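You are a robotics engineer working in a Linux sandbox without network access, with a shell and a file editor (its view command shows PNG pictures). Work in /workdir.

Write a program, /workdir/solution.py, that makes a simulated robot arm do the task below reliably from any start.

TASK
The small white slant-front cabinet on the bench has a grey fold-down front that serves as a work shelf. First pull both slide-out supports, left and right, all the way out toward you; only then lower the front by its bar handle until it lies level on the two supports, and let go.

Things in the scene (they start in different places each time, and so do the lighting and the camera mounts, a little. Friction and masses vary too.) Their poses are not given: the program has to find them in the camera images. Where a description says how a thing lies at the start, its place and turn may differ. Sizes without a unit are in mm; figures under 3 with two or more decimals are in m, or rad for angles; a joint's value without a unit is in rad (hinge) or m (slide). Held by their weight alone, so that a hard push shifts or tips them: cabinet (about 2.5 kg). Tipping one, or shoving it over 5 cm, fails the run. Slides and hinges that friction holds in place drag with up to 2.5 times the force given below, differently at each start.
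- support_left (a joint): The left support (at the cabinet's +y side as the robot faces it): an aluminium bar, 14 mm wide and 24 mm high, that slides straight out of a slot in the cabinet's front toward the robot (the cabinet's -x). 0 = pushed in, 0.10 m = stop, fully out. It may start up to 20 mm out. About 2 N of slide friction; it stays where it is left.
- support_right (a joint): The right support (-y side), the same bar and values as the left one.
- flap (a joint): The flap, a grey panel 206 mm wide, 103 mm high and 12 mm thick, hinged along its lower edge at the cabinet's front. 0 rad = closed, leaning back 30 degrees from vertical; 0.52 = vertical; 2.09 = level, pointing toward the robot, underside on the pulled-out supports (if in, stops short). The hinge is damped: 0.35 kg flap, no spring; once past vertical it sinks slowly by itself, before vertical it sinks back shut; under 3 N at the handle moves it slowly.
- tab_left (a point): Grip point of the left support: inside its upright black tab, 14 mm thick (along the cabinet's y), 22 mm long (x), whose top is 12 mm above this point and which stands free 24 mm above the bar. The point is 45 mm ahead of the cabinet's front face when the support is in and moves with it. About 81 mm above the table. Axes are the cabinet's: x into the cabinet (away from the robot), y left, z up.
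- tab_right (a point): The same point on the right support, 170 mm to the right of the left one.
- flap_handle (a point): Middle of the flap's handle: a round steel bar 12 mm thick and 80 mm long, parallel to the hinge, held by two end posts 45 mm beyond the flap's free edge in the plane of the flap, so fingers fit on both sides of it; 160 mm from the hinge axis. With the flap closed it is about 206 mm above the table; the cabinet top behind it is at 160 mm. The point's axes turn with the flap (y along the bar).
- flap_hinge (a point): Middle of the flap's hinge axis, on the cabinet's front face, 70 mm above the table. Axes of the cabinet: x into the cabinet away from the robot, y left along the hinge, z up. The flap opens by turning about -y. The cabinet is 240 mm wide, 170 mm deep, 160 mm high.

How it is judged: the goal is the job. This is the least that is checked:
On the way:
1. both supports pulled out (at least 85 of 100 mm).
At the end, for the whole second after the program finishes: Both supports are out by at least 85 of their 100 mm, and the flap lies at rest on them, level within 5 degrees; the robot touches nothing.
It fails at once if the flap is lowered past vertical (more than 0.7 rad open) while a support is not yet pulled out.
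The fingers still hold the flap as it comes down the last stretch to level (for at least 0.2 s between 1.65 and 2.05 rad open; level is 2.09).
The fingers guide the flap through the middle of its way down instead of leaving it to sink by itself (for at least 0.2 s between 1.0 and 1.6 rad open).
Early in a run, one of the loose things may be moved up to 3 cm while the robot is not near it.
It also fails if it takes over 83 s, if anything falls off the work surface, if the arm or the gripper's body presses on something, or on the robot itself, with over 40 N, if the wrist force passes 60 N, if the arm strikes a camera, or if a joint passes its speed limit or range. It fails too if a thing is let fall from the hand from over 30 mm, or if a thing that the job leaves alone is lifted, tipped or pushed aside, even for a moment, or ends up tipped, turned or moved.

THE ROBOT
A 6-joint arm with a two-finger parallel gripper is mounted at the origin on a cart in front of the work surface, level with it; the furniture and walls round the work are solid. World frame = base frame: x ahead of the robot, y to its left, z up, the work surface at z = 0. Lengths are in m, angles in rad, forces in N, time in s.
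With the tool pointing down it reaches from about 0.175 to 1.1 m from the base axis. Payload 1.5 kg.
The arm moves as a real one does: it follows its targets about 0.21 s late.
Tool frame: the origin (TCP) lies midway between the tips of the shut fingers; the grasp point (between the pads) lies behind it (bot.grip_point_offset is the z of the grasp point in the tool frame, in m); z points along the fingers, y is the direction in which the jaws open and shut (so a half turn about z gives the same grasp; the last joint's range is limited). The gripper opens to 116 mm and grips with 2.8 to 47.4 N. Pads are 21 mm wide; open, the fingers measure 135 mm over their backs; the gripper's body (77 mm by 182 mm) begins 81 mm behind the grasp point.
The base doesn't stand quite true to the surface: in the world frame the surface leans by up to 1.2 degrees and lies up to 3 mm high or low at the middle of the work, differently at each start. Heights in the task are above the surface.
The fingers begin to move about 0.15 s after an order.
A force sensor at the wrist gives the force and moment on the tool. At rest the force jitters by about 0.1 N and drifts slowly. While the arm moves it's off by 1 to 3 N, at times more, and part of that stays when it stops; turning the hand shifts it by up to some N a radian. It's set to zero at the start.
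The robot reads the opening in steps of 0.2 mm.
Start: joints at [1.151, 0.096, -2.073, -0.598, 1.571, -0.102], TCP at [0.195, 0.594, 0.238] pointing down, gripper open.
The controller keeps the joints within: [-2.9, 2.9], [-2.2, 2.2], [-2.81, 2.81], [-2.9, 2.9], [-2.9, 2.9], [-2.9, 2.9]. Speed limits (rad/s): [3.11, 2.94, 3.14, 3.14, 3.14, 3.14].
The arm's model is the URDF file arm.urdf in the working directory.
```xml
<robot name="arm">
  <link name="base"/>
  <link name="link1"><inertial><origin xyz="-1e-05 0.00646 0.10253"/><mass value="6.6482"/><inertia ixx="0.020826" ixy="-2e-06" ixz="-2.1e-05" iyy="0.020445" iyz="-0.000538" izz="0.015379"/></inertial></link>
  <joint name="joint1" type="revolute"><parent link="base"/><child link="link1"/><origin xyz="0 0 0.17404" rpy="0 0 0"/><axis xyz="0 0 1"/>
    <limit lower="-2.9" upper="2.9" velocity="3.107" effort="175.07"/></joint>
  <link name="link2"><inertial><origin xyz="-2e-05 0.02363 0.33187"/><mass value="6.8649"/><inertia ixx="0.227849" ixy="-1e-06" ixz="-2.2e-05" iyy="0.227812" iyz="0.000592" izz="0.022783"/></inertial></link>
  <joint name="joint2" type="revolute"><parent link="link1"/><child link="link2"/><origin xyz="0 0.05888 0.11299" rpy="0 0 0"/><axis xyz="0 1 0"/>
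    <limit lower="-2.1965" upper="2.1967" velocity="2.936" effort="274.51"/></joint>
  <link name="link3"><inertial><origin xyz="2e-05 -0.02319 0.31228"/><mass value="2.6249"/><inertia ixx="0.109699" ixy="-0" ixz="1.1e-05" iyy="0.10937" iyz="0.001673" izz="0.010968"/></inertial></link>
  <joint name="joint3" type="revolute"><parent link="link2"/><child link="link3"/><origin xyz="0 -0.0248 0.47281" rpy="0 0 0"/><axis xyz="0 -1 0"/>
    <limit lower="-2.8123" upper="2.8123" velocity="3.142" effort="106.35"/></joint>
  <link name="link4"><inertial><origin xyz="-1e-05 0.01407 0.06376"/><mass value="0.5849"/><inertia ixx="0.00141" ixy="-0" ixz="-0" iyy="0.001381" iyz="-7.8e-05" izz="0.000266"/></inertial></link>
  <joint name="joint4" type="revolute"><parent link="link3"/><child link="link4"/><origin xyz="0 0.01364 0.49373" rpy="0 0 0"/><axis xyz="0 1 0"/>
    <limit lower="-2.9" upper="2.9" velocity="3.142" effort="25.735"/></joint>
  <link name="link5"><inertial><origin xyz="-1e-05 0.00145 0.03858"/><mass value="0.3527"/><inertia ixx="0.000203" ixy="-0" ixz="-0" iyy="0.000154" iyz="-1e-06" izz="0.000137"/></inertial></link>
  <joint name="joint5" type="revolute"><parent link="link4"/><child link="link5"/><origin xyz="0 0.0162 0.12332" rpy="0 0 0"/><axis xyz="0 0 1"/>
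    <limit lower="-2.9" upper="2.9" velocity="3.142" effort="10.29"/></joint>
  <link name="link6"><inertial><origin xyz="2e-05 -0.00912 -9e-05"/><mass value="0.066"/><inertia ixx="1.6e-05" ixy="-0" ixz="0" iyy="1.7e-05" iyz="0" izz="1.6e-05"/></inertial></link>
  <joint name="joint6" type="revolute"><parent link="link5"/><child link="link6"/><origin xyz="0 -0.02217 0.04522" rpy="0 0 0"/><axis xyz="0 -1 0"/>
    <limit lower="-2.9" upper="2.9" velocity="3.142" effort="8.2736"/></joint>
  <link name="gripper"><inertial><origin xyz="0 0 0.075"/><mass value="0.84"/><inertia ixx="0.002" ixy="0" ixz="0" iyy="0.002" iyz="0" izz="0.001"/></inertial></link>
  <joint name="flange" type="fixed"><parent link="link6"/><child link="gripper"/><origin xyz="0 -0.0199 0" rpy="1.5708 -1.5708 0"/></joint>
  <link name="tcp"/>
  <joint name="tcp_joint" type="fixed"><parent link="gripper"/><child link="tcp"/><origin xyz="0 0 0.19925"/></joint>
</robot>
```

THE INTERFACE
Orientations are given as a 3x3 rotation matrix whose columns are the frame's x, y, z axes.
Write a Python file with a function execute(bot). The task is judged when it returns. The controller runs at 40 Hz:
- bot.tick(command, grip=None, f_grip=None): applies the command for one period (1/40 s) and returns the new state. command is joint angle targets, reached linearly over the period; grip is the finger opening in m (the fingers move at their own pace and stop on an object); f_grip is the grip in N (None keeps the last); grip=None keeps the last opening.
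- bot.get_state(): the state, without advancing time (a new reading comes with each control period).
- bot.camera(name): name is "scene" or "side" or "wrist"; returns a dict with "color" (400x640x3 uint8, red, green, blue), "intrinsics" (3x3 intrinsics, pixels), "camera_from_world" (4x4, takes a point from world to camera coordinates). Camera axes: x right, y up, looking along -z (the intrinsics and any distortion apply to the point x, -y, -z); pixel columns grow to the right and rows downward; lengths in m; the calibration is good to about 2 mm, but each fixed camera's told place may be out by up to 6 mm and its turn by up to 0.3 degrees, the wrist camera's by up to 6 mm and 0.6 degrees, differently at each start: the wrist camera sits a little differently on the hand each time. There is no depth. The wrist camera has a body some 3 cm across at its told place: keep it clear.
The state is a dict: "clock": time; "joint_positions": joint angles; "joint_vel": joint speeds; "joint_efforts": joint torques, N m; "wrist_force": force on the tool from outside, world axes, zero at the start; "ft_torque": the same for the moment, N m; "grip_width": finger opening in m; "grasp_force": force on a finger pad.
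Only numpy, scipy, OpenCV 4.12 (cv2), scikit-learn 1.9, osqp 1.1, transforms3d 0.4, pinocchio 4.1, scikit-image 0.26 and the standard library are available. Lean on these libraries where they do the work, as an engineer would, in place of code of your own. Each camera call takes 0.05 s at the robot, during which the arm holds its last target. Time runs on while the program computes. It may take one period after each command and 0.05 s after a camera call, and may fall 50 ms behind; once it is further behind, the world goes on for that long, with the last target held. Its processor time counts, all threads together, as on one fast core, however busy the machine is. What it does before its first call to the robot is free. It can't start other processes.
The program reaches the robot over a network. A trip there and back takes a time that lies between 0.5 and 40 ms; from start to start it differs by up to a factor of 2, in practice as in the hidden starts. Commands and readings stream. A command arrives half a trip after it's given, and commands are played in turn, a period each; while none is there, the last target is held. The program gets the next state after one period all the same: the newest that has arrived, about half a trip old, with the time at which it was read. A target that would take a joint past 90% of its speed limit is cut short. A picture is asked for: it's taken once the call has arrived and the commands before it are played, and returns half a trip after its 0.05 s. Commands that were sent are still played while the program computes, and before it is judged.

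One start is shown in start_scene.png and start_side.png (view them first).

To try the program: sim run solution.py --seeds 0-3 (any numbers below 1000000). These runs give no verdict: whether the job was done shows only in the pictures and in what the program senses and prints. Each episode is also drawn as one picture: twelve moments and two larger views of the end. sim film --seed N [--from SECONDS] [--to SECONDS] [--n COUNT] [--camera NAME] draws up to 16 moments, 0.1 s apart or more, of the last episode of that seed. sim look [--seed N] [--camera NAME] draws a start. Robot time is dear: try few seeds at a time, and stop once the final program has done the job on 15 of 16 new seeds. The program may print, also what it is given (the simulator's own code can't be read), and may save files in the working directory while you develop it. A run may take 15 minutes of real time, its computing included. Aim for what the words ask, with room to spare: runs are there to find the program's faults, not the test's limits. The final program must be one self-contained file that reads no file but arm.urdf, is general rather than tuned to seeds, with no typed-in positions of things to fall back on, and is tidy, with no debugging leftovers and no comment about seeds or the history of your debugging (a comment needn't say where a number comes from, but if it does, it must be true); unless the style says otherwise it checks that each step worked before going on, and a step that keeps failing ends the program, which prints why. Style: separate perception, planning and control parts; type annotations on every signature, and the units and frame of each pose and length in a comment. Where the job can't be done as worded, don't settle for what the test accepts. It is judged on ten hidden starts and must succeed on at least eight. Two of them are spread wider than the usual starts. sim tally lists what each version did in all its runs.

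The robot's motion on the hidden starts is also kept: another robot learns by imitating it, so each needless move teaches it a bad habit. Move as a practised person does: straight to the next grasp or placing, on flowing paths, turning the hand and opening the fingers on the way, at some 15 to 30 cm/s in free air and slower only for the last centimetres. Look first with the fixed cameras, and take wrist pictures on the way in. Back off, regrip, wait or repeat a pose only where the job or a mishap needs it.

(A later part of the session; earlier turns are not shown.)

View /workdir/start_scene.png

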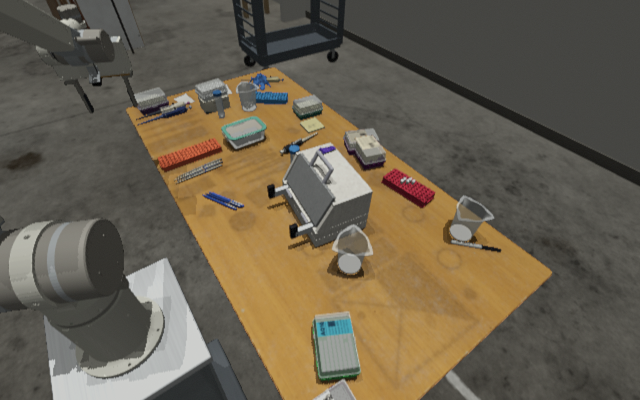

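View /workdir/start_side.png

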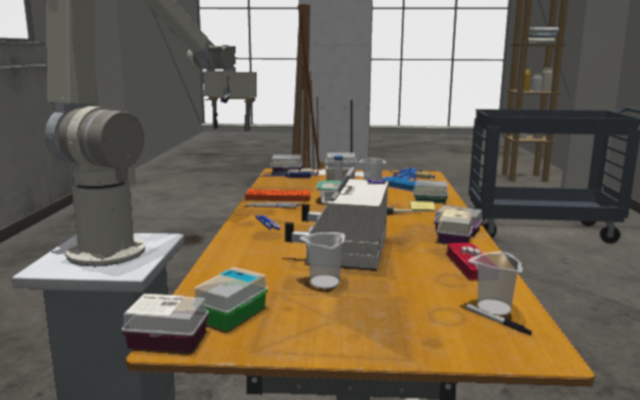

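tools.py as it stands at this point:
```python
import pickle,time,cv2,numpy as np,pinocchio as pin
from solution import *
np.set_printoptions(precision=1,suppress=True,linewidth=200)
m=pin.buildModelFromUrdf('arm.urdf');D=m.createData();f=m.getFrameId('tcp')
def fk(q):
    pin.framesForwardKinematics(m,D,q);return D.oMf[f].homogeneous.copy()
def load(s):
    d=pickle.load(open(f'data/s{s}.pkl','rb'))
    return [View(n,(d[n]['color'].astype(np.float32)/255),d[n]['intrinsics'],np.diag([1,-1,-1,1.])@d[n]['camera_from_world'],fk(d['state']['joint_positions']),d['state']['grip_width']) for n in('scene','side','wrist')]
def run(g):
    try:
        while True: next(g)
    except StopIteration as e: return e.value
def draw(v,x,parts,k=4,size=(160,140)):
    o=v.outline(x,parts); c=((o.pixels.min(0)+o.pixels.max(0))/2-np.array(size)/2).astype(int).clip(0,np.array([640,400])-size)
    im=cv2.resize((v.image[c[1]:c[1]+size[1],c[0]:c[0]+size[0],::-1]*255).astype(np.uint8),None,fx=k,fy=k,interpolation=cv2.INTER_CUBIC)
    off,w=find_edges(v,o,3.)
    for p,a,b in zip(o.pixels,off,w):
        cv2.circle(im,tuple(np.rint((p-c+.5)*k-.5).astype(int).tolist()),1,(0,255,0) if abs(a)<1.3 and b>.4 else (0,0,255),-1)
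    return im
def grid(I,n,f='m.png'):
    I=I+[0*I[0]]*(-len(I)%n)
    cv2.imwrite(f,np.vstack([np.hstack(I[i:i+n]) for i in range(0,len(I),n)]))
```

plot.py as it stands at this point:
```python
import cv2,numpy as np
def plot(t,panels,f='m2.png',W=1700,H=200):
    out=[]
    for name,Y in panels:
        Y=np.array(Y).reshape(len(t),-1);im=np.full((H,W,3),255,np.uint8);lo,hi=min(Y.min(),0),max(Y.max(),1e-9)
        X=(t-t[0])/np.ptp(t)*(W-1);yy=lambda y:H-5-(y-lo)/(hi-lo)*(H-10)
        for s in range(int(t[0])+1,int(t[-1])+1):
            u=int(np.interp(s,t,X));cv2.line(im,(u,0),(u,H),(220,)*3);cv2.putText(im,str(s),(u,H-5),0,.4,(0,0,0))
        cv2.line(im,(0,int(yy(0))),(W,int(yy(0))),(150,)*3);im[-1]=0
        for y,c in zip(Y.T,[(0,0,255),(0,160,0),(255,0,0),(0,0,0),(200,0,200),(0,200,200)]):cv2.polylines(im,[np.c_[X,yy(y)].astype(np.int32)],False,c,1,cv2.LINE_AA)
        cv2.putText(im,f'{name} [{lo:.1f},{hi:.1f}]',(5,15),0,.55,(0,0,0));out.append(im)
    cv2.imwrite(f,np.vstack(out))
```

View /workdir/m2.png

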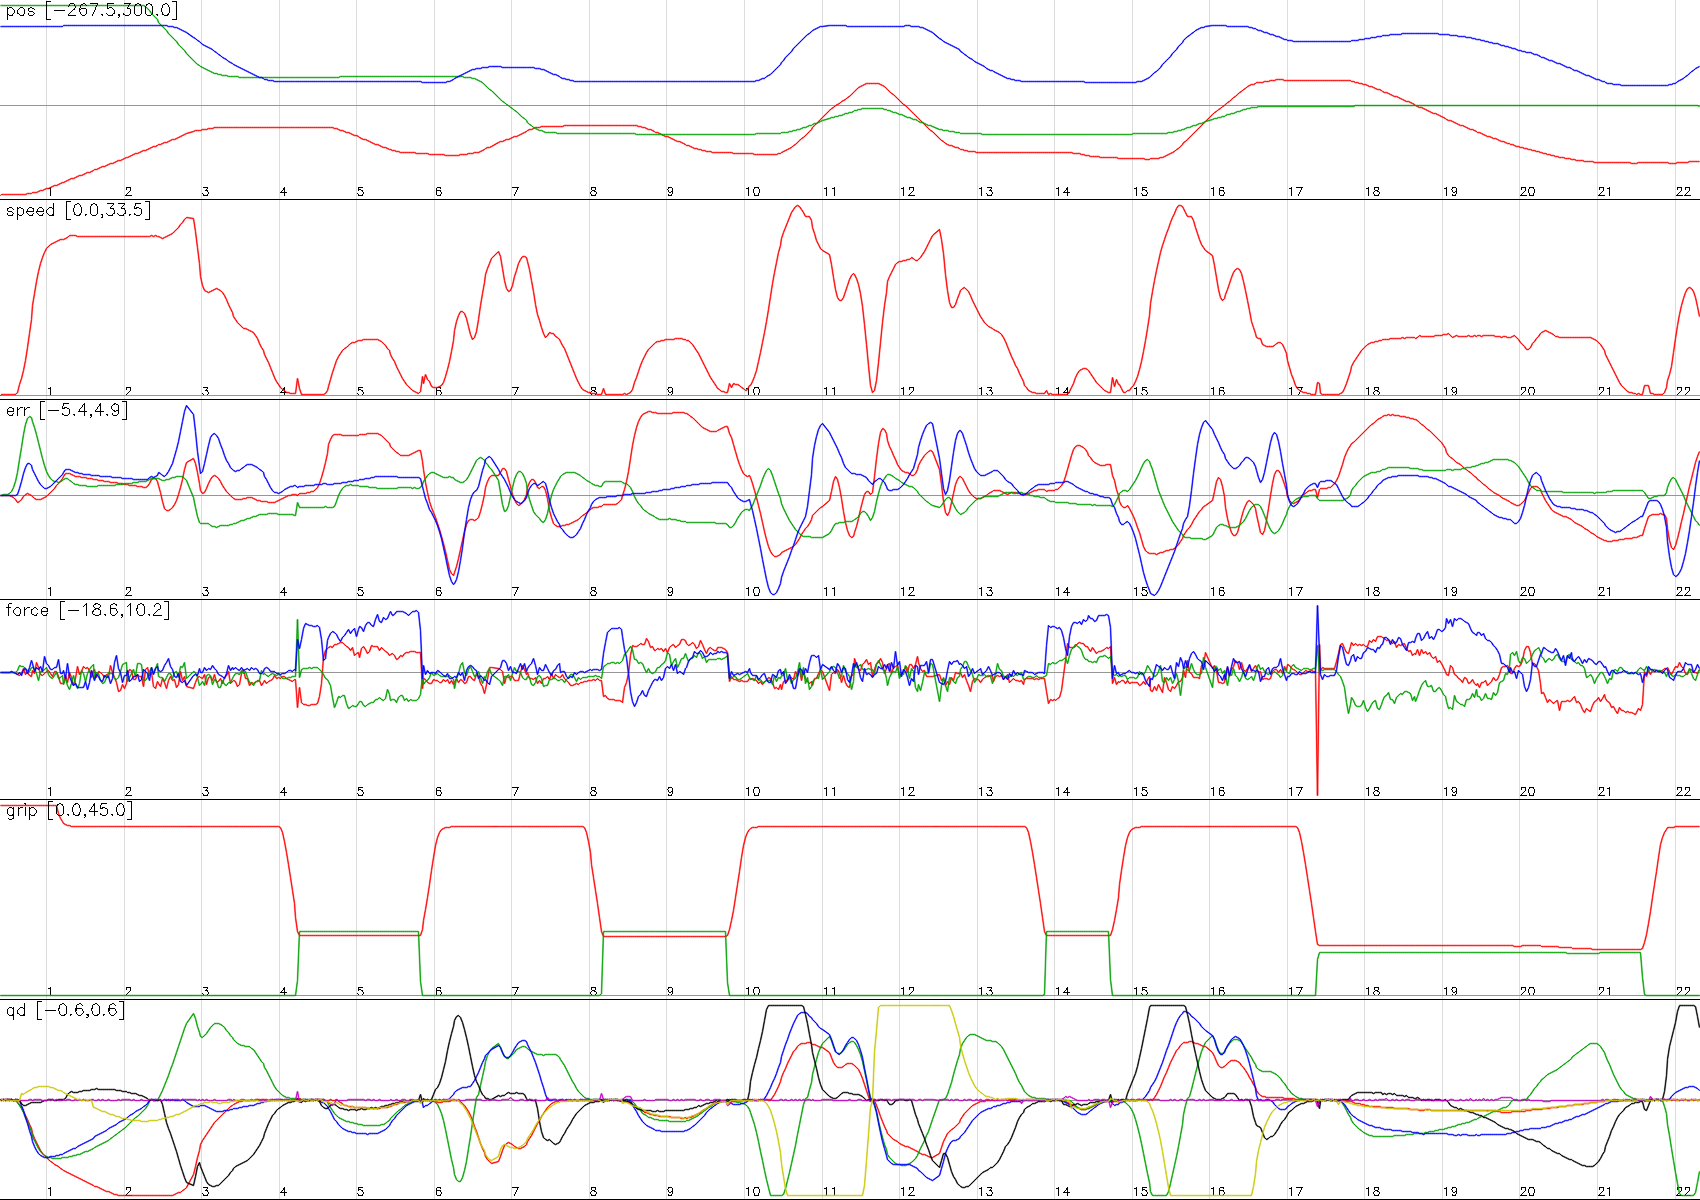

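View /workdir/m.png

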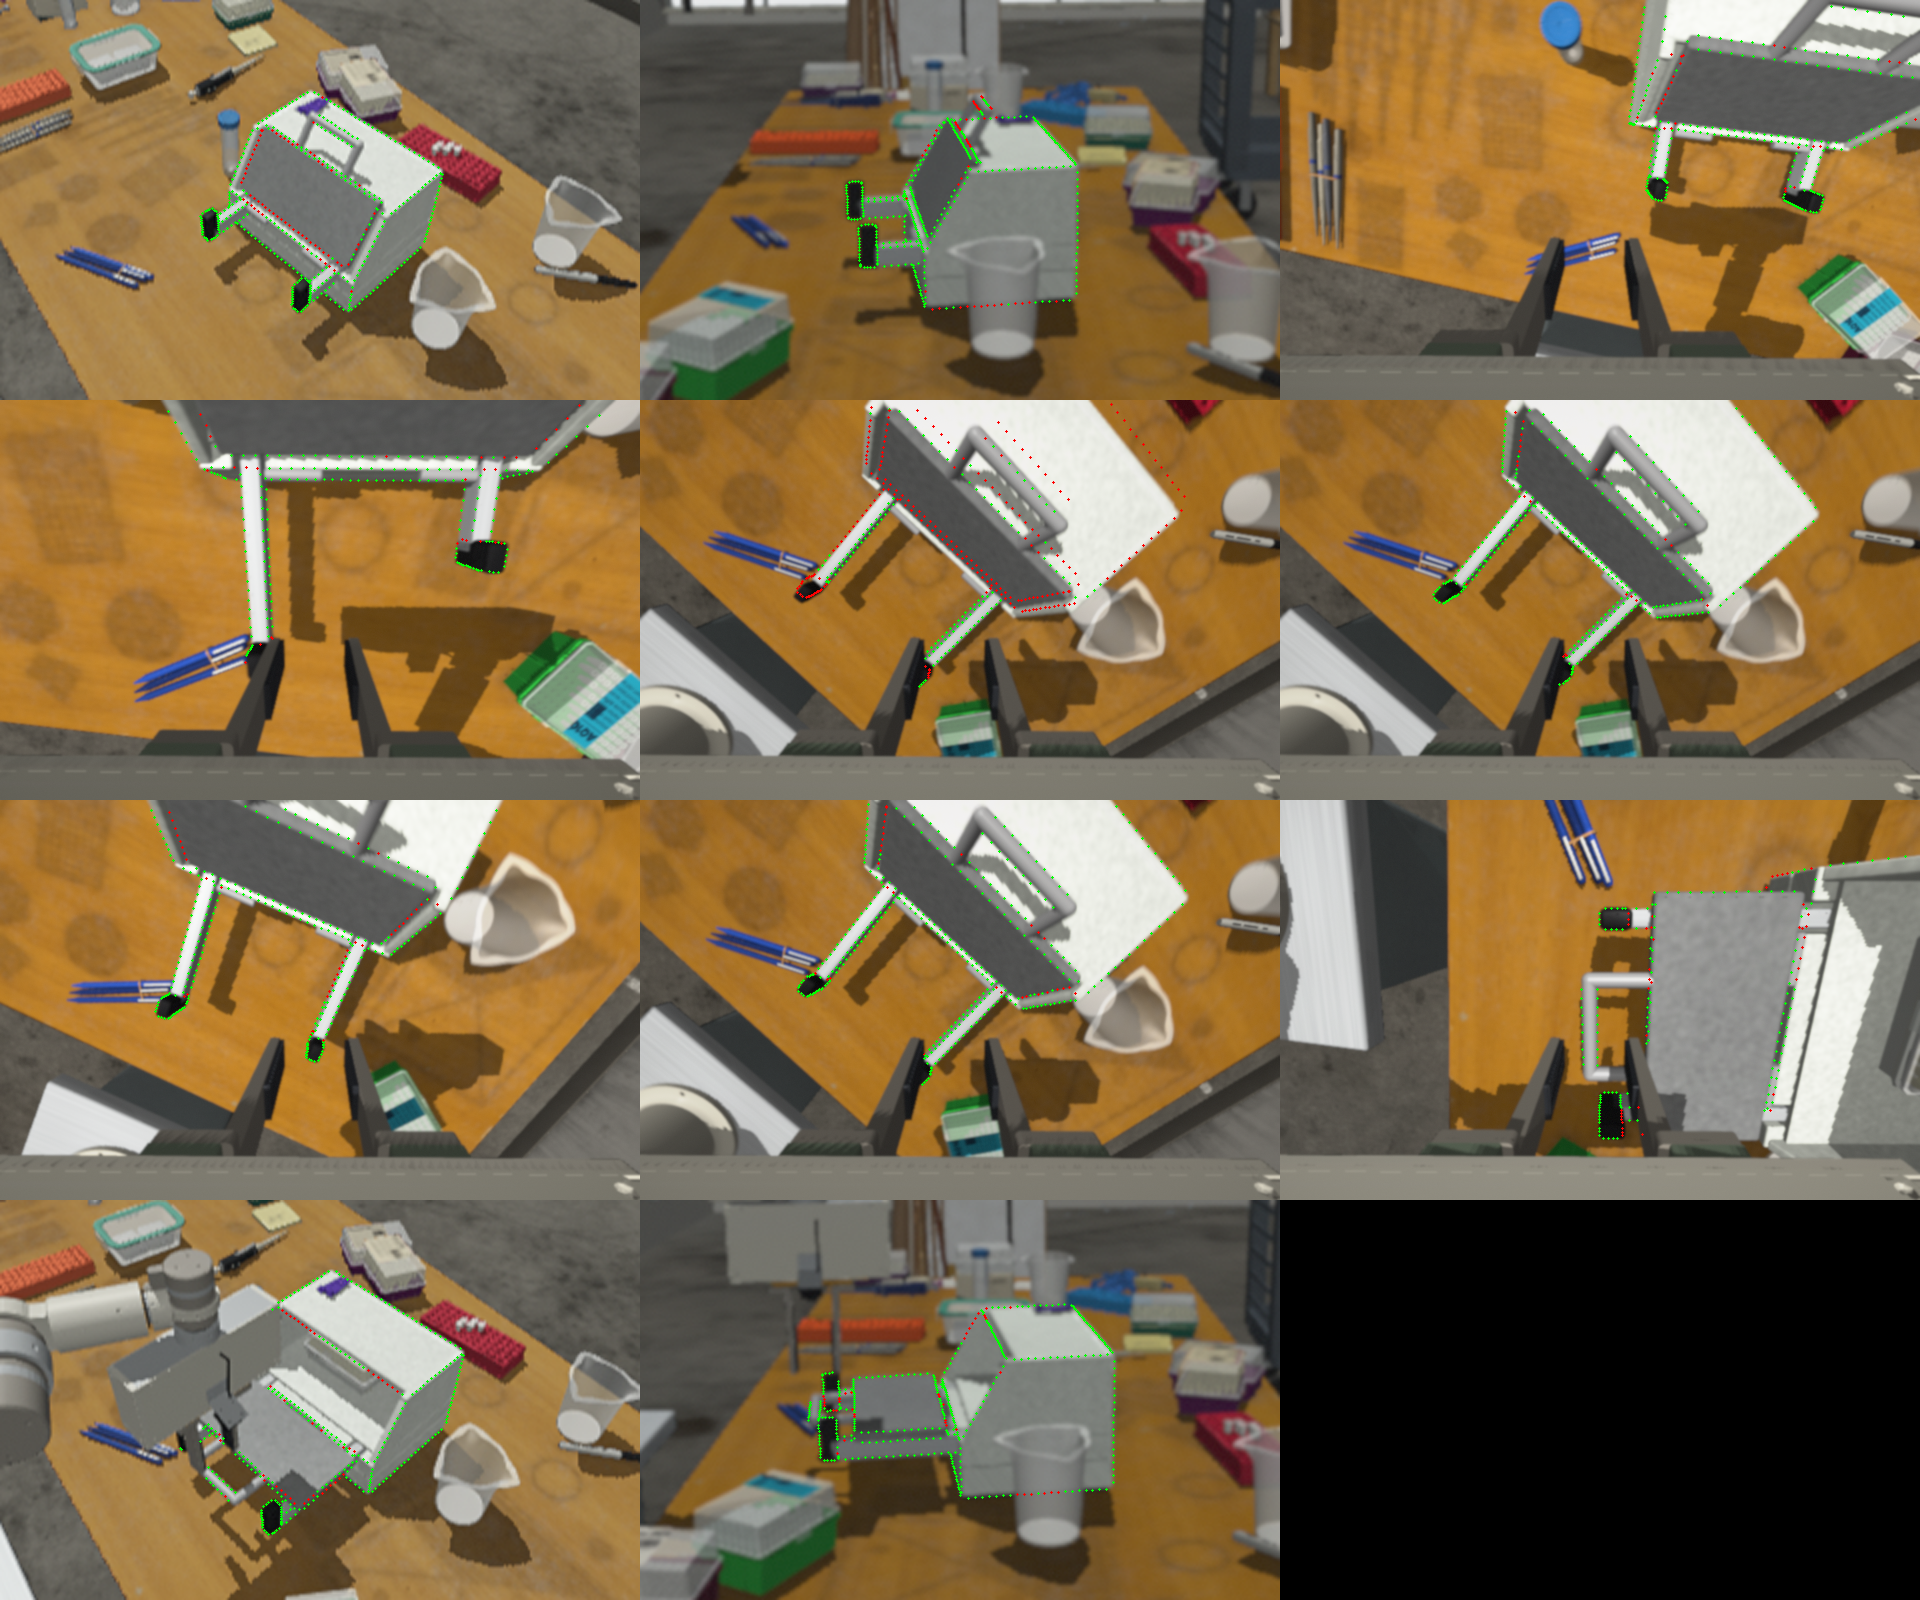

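```bash
cd /workdir; cat > t7.py <<'E'
from tools import *
from plot import plot
from scipy.signal import lsim
log,looks=pickle.load(open(f'data/r2.pkl','rb'))
t=np.array([l[1]['clock'] for l in log]);U0=np.array([l[0] for l in log]);Q,V,T=[np.array([l[1][k] for l in log]) for k in('joint_positions','joint_vel','joint_efforts')]
r=Robot.__new__(Robot);r.direction=np.zeros(6);r.trimmed=np.zeros(6)
FF=np.array([r.friction_lead(d) for d in np.diff(np.vstack([Q[0],U0]),axis=0)]);U=U0+FF
G=np.array([pin.computeGeneralizedGravity(m,D,q).copy() for q in Q])
tt=np.arange(t[0],t[-1],.005);Pn=[]
def ref(U): return np.interp(t-.048,tt,lsim(([1],[.078**2,.165,1]),np.interp(tt,np.c_[t[1:]-.0249,t[1:]].ravel(),np.c_[U[:-1],U[1:]].ravel())-U[0],tt-tt[0])[1])+U[0]
for j,kp in enumerate((2500,4300,1500,410)):
    e=ref(U[:,j])-Q[:,j]
    Pn.append((f'j{j+1} servo err(r) / true err(g) / torque/kp(b) / I(k) / vel(m)',np.c_[1e3*e,1e3*(ref(U0[:,j])-Q[:,j]),1e3*(T[:,j]-G[:,j])/kp,1e3*((T[:,j]-G[:,j])/kp-e),(V[:,j]*50).clip(-10,10)]))
plot(t,Pn,H=330,W=1900)
F=Cabinet(looks[1][1]).frame()
np.set_printoptions(precision=2)
for i in range(len(t)):
    if 7.8<t[i]<10 and i%2:
        s=log[i][1];print(t[i],apply(np.linalg.inv(F),fk(Q[i])[:3,3])*1e3,s['wrist_force']@F[:3,:3],s['ft_torque']@F[:3,:3],round(s['grip_width']*1e3,1),round(s['grasp_force'],1))
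E
python t7.py; sim tally
```

View /workdir/m2.png

```text
7.8083 [-61.09 -83.77  72.69] [-1.86 -0.74  0.03] [-0.01 -0.03 -0.02] 40.0 0.0
7.8583 [-60.93 -83.98  71.46] [-1.87 -0.73 -0.02] [-0.02 -0.01 -0.02] 40.0 0.0
7.9083 [-60.74 -84.18  70.9 ] [-1.59 -0.83  0.09] [-0.02 -0.02 -0.01] 40.0 0.0
7.9583 [-60.55 -84.37  70.73] [-1.34 -0.71  0.2 ] [-0.02 -0.02 -0.02] 38.5 0.0
8.0083 [-60.39 -84.53  70.74] [-1.17 -0.64  0.4 ] [-0.01 -0.02 -0.02] 33.8 0.0
8.0583 [-60.29 -84.65  70.77] [-1.14 -0.63  0.38] [-0.02 -0.02 -0.01] 27.8 0.0
8.1083 [-60.24 -84.73  70.77] [-0.93 -0.61  0.45] [-0.02 -0.02 -0.01] 21.7 0.0
8.1583 [-60.23 -84.78  70.71] [-1.3  -0.85  0.4 ] [ 0.01  0.01 -0.01] 15.0 0.3
8.2083 [-60.11 -84.54  70.65] [-3.52  1.07  4.49] [0.57 0.49 0.08] 13.9 15.1
8.2583 [-60.11 -84.54  70.63] [-4.06  1.42  6.39] [0.62 0.62 0.07] 13.9 15.1
8.3083 [-60.11 -84.54  70.63] [-4.13  1.49  6.6 ] [0.63 0.64 0.08] 13.9 15.1
8.3583 [-60.1  -84.54  70.64] [-4.21  1.47  6.62] [0.63 0.63 0.08] 13.9 15.1
8.4083 [-60.11 -84.54  70.63] [-4.43  1.58  6.56] [0.67 0.72 0.08] 13.9 15.1
8.4583 [-60.06 -84.61  70.67] [-2.33  2.64  3.53] [0.9  0.33 0.08] 13.9 15.1
8.5083 [-60.03 -84.72  70.68] [-0.1   3.5  -0.16] [ 1.06 -0.18  0.1 ] 13.9 15.0
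8.5583 [-60.16 -85.06  70.71] [ 4.04  3.46 -4.38] [ 1.03 -0.94  0.13] 13.9 15.0
8.6083 [-61.39 -85.51  70.73] [ 3.99  1.97 -4.55] [ 0.78 -0.92  0.09] 13.9 15.0
8.6583 [-63.68 -85.82  70.75] [ 4.37  1.51 -3.4 ] [ 0.64 -0.95 -0.03] 13.9 15.0
8.7083 [-66.88 -86.05  70.77] [ 4.3   0.58 -3.47] [ 0.53 -1.   -0.15] 13.9 15.1
8.7583 [-70.75 -86.21  70.8 ] [ 4.62  0.59 -2.67] [ 0.47 -1.01 -0.2 ] 13.9 15.1
8.8083 [-75.06 -86.33  70.84] [ 3.9  -0.21 -1.49] [ 0.45 -1.03 -0.24] 13.9 15.1
8.8583 [-79.64 -86.41  70.88] [ 3.31  0.2  -1.11] [ 0.47 -1.02 -0.23] 13.9 15.1
8.9083 [-84.36 -86.49  70.93] [ 3.42  0.71 -0.62] [ 0.5  -1.03 -0.24] 13.9 15.1
8.9583 [-89.19 -86.5   70.96] [ 3.18  1.28 -0.76] [ 0.68 -1.05 -0.24] 13.9 15.1
9.0083 [-94.05 -86.48  71.01] [2.94 2.98 0.92] [ 0.88 -1.05 -0.24] 13.9 15.1
9.0583 [-98.97 -86.48  71.05] [4.12 1.01 1.14] [ 0.73 -1.03 -0.23] 13.9 15.1
9.1083 [-103.9   -86.48   71.1 ] [3.83 2.08 1.14] [ 0.87 -1.04 -0.23] 13.9 15.1
9.1583 [-108.86  -86.51   71.14] [4.19 1.36 0.14] [ 0.83 -1.04 -0.22] 13.9 15.1
9.2083 [-113.81  -86.55   71.18] [ 4.97  2.09 -0.32] [ 0.83 -1.02 -0.2 ] 13.9 15.1
9.2583 [-118.67  -86.58   71.23] [4.42 2.38 0.75] [ 0.82 -1.01 -0.2 ] 13.9 15.1
9.3083 [-123.36  -86.59   71.26] [4.28 2.04 2.06] [ 0.82 -0.99 -0.18] 13.9 15.1
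9.3583 [-127.66  -86.6    71.31] [4.17 2.6  3.12] [ 0.83 -0.97 -0.17] 13.9 15.1
9.4083 [-131.46  -86.58   71.33] [3.88 2.99 2.93] [ 0.84 -0.95 -0.16] 13.9 15.1
9.4583 [-134.59  -86.58   71.37] [4.26 2.09 3.05] [ 0.84 -0.92 -0.17] 13.9 15.1
9.5083 [-137.01  -86.57   71.4 ] [2.88 1.49 2.46] [ 0.85 -0.91 -0.16] 13.9 15.1
9.5583 [-138.76  -86.57   71.4 ] [3.78 1.91 3.03] [ 0.84 -0.9  -0.15] 13.9 15.1
9.6083 [-139.89  -86.58   71.41] [3.33 1.89 2.9 ] [ 0.85 -0.89 -0.15] 13.9 15.1
9.6583 [-140.58  -86.6    71.42] [3.82 2.14 3.23] [ 0.85 -0.88 -0.15] 13.9 15.1
9.7083 [-140.97  -86.62   71.43] [3.75 2.   3.13] [ 0.84 -0.87 -0.14] 13.9 15.1
9.7583 [-141.2   -86.62   71.42] [3.4  2.21 3.09] [ 0.84 -0.87 -0.15] 13.9 15.1
9.8083 [-141.75  -86.83   71.26] [-1.35 -0.93 -0.87] [-0.02  0.02 -0.02] 15.5 0.0
9.8583 [-142.47  -86.68   70.94] [-1.05 -0.59 -0.4 ] [-0.01 -0.01 -0.01] 20.1 0.0
9.9083 [-143.3   -86.35   70.62] [-1.16 -1.07 -0.19] [-0.   -0.01 -0.01] 26.1 0.0
9.9583 [-143.98  -86.02   70.47] [-1.27 -0.99 -0.1 ] [-0.01 -0.01 -0.02] 32.5 0.0
version 1, cap.py: 2 runs, on seeds 0-1; peak wrist force 0 N, highest fall 0 mm, largest shift of a thing to be left alone 0 mm
version 2, cap.py: 10 runs, on seeds 2-11; peak wrist force 0 N, highest fall 0 mm, largest shift of a thing to be left alone 0 mm
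version 3, exp.py: 2 runs, on seeds 2,5; peak wrist force 1 N, highest fall 0 mm, largest shift of a thing to be left alone 0 mm
version 4, dbg.py: 1 runs, on seeds 2; peak wrist force 10 N, highest fall 0 mm, largest shift of a thing to be left alone 0 mm
The program as it stands hasn't run.
```

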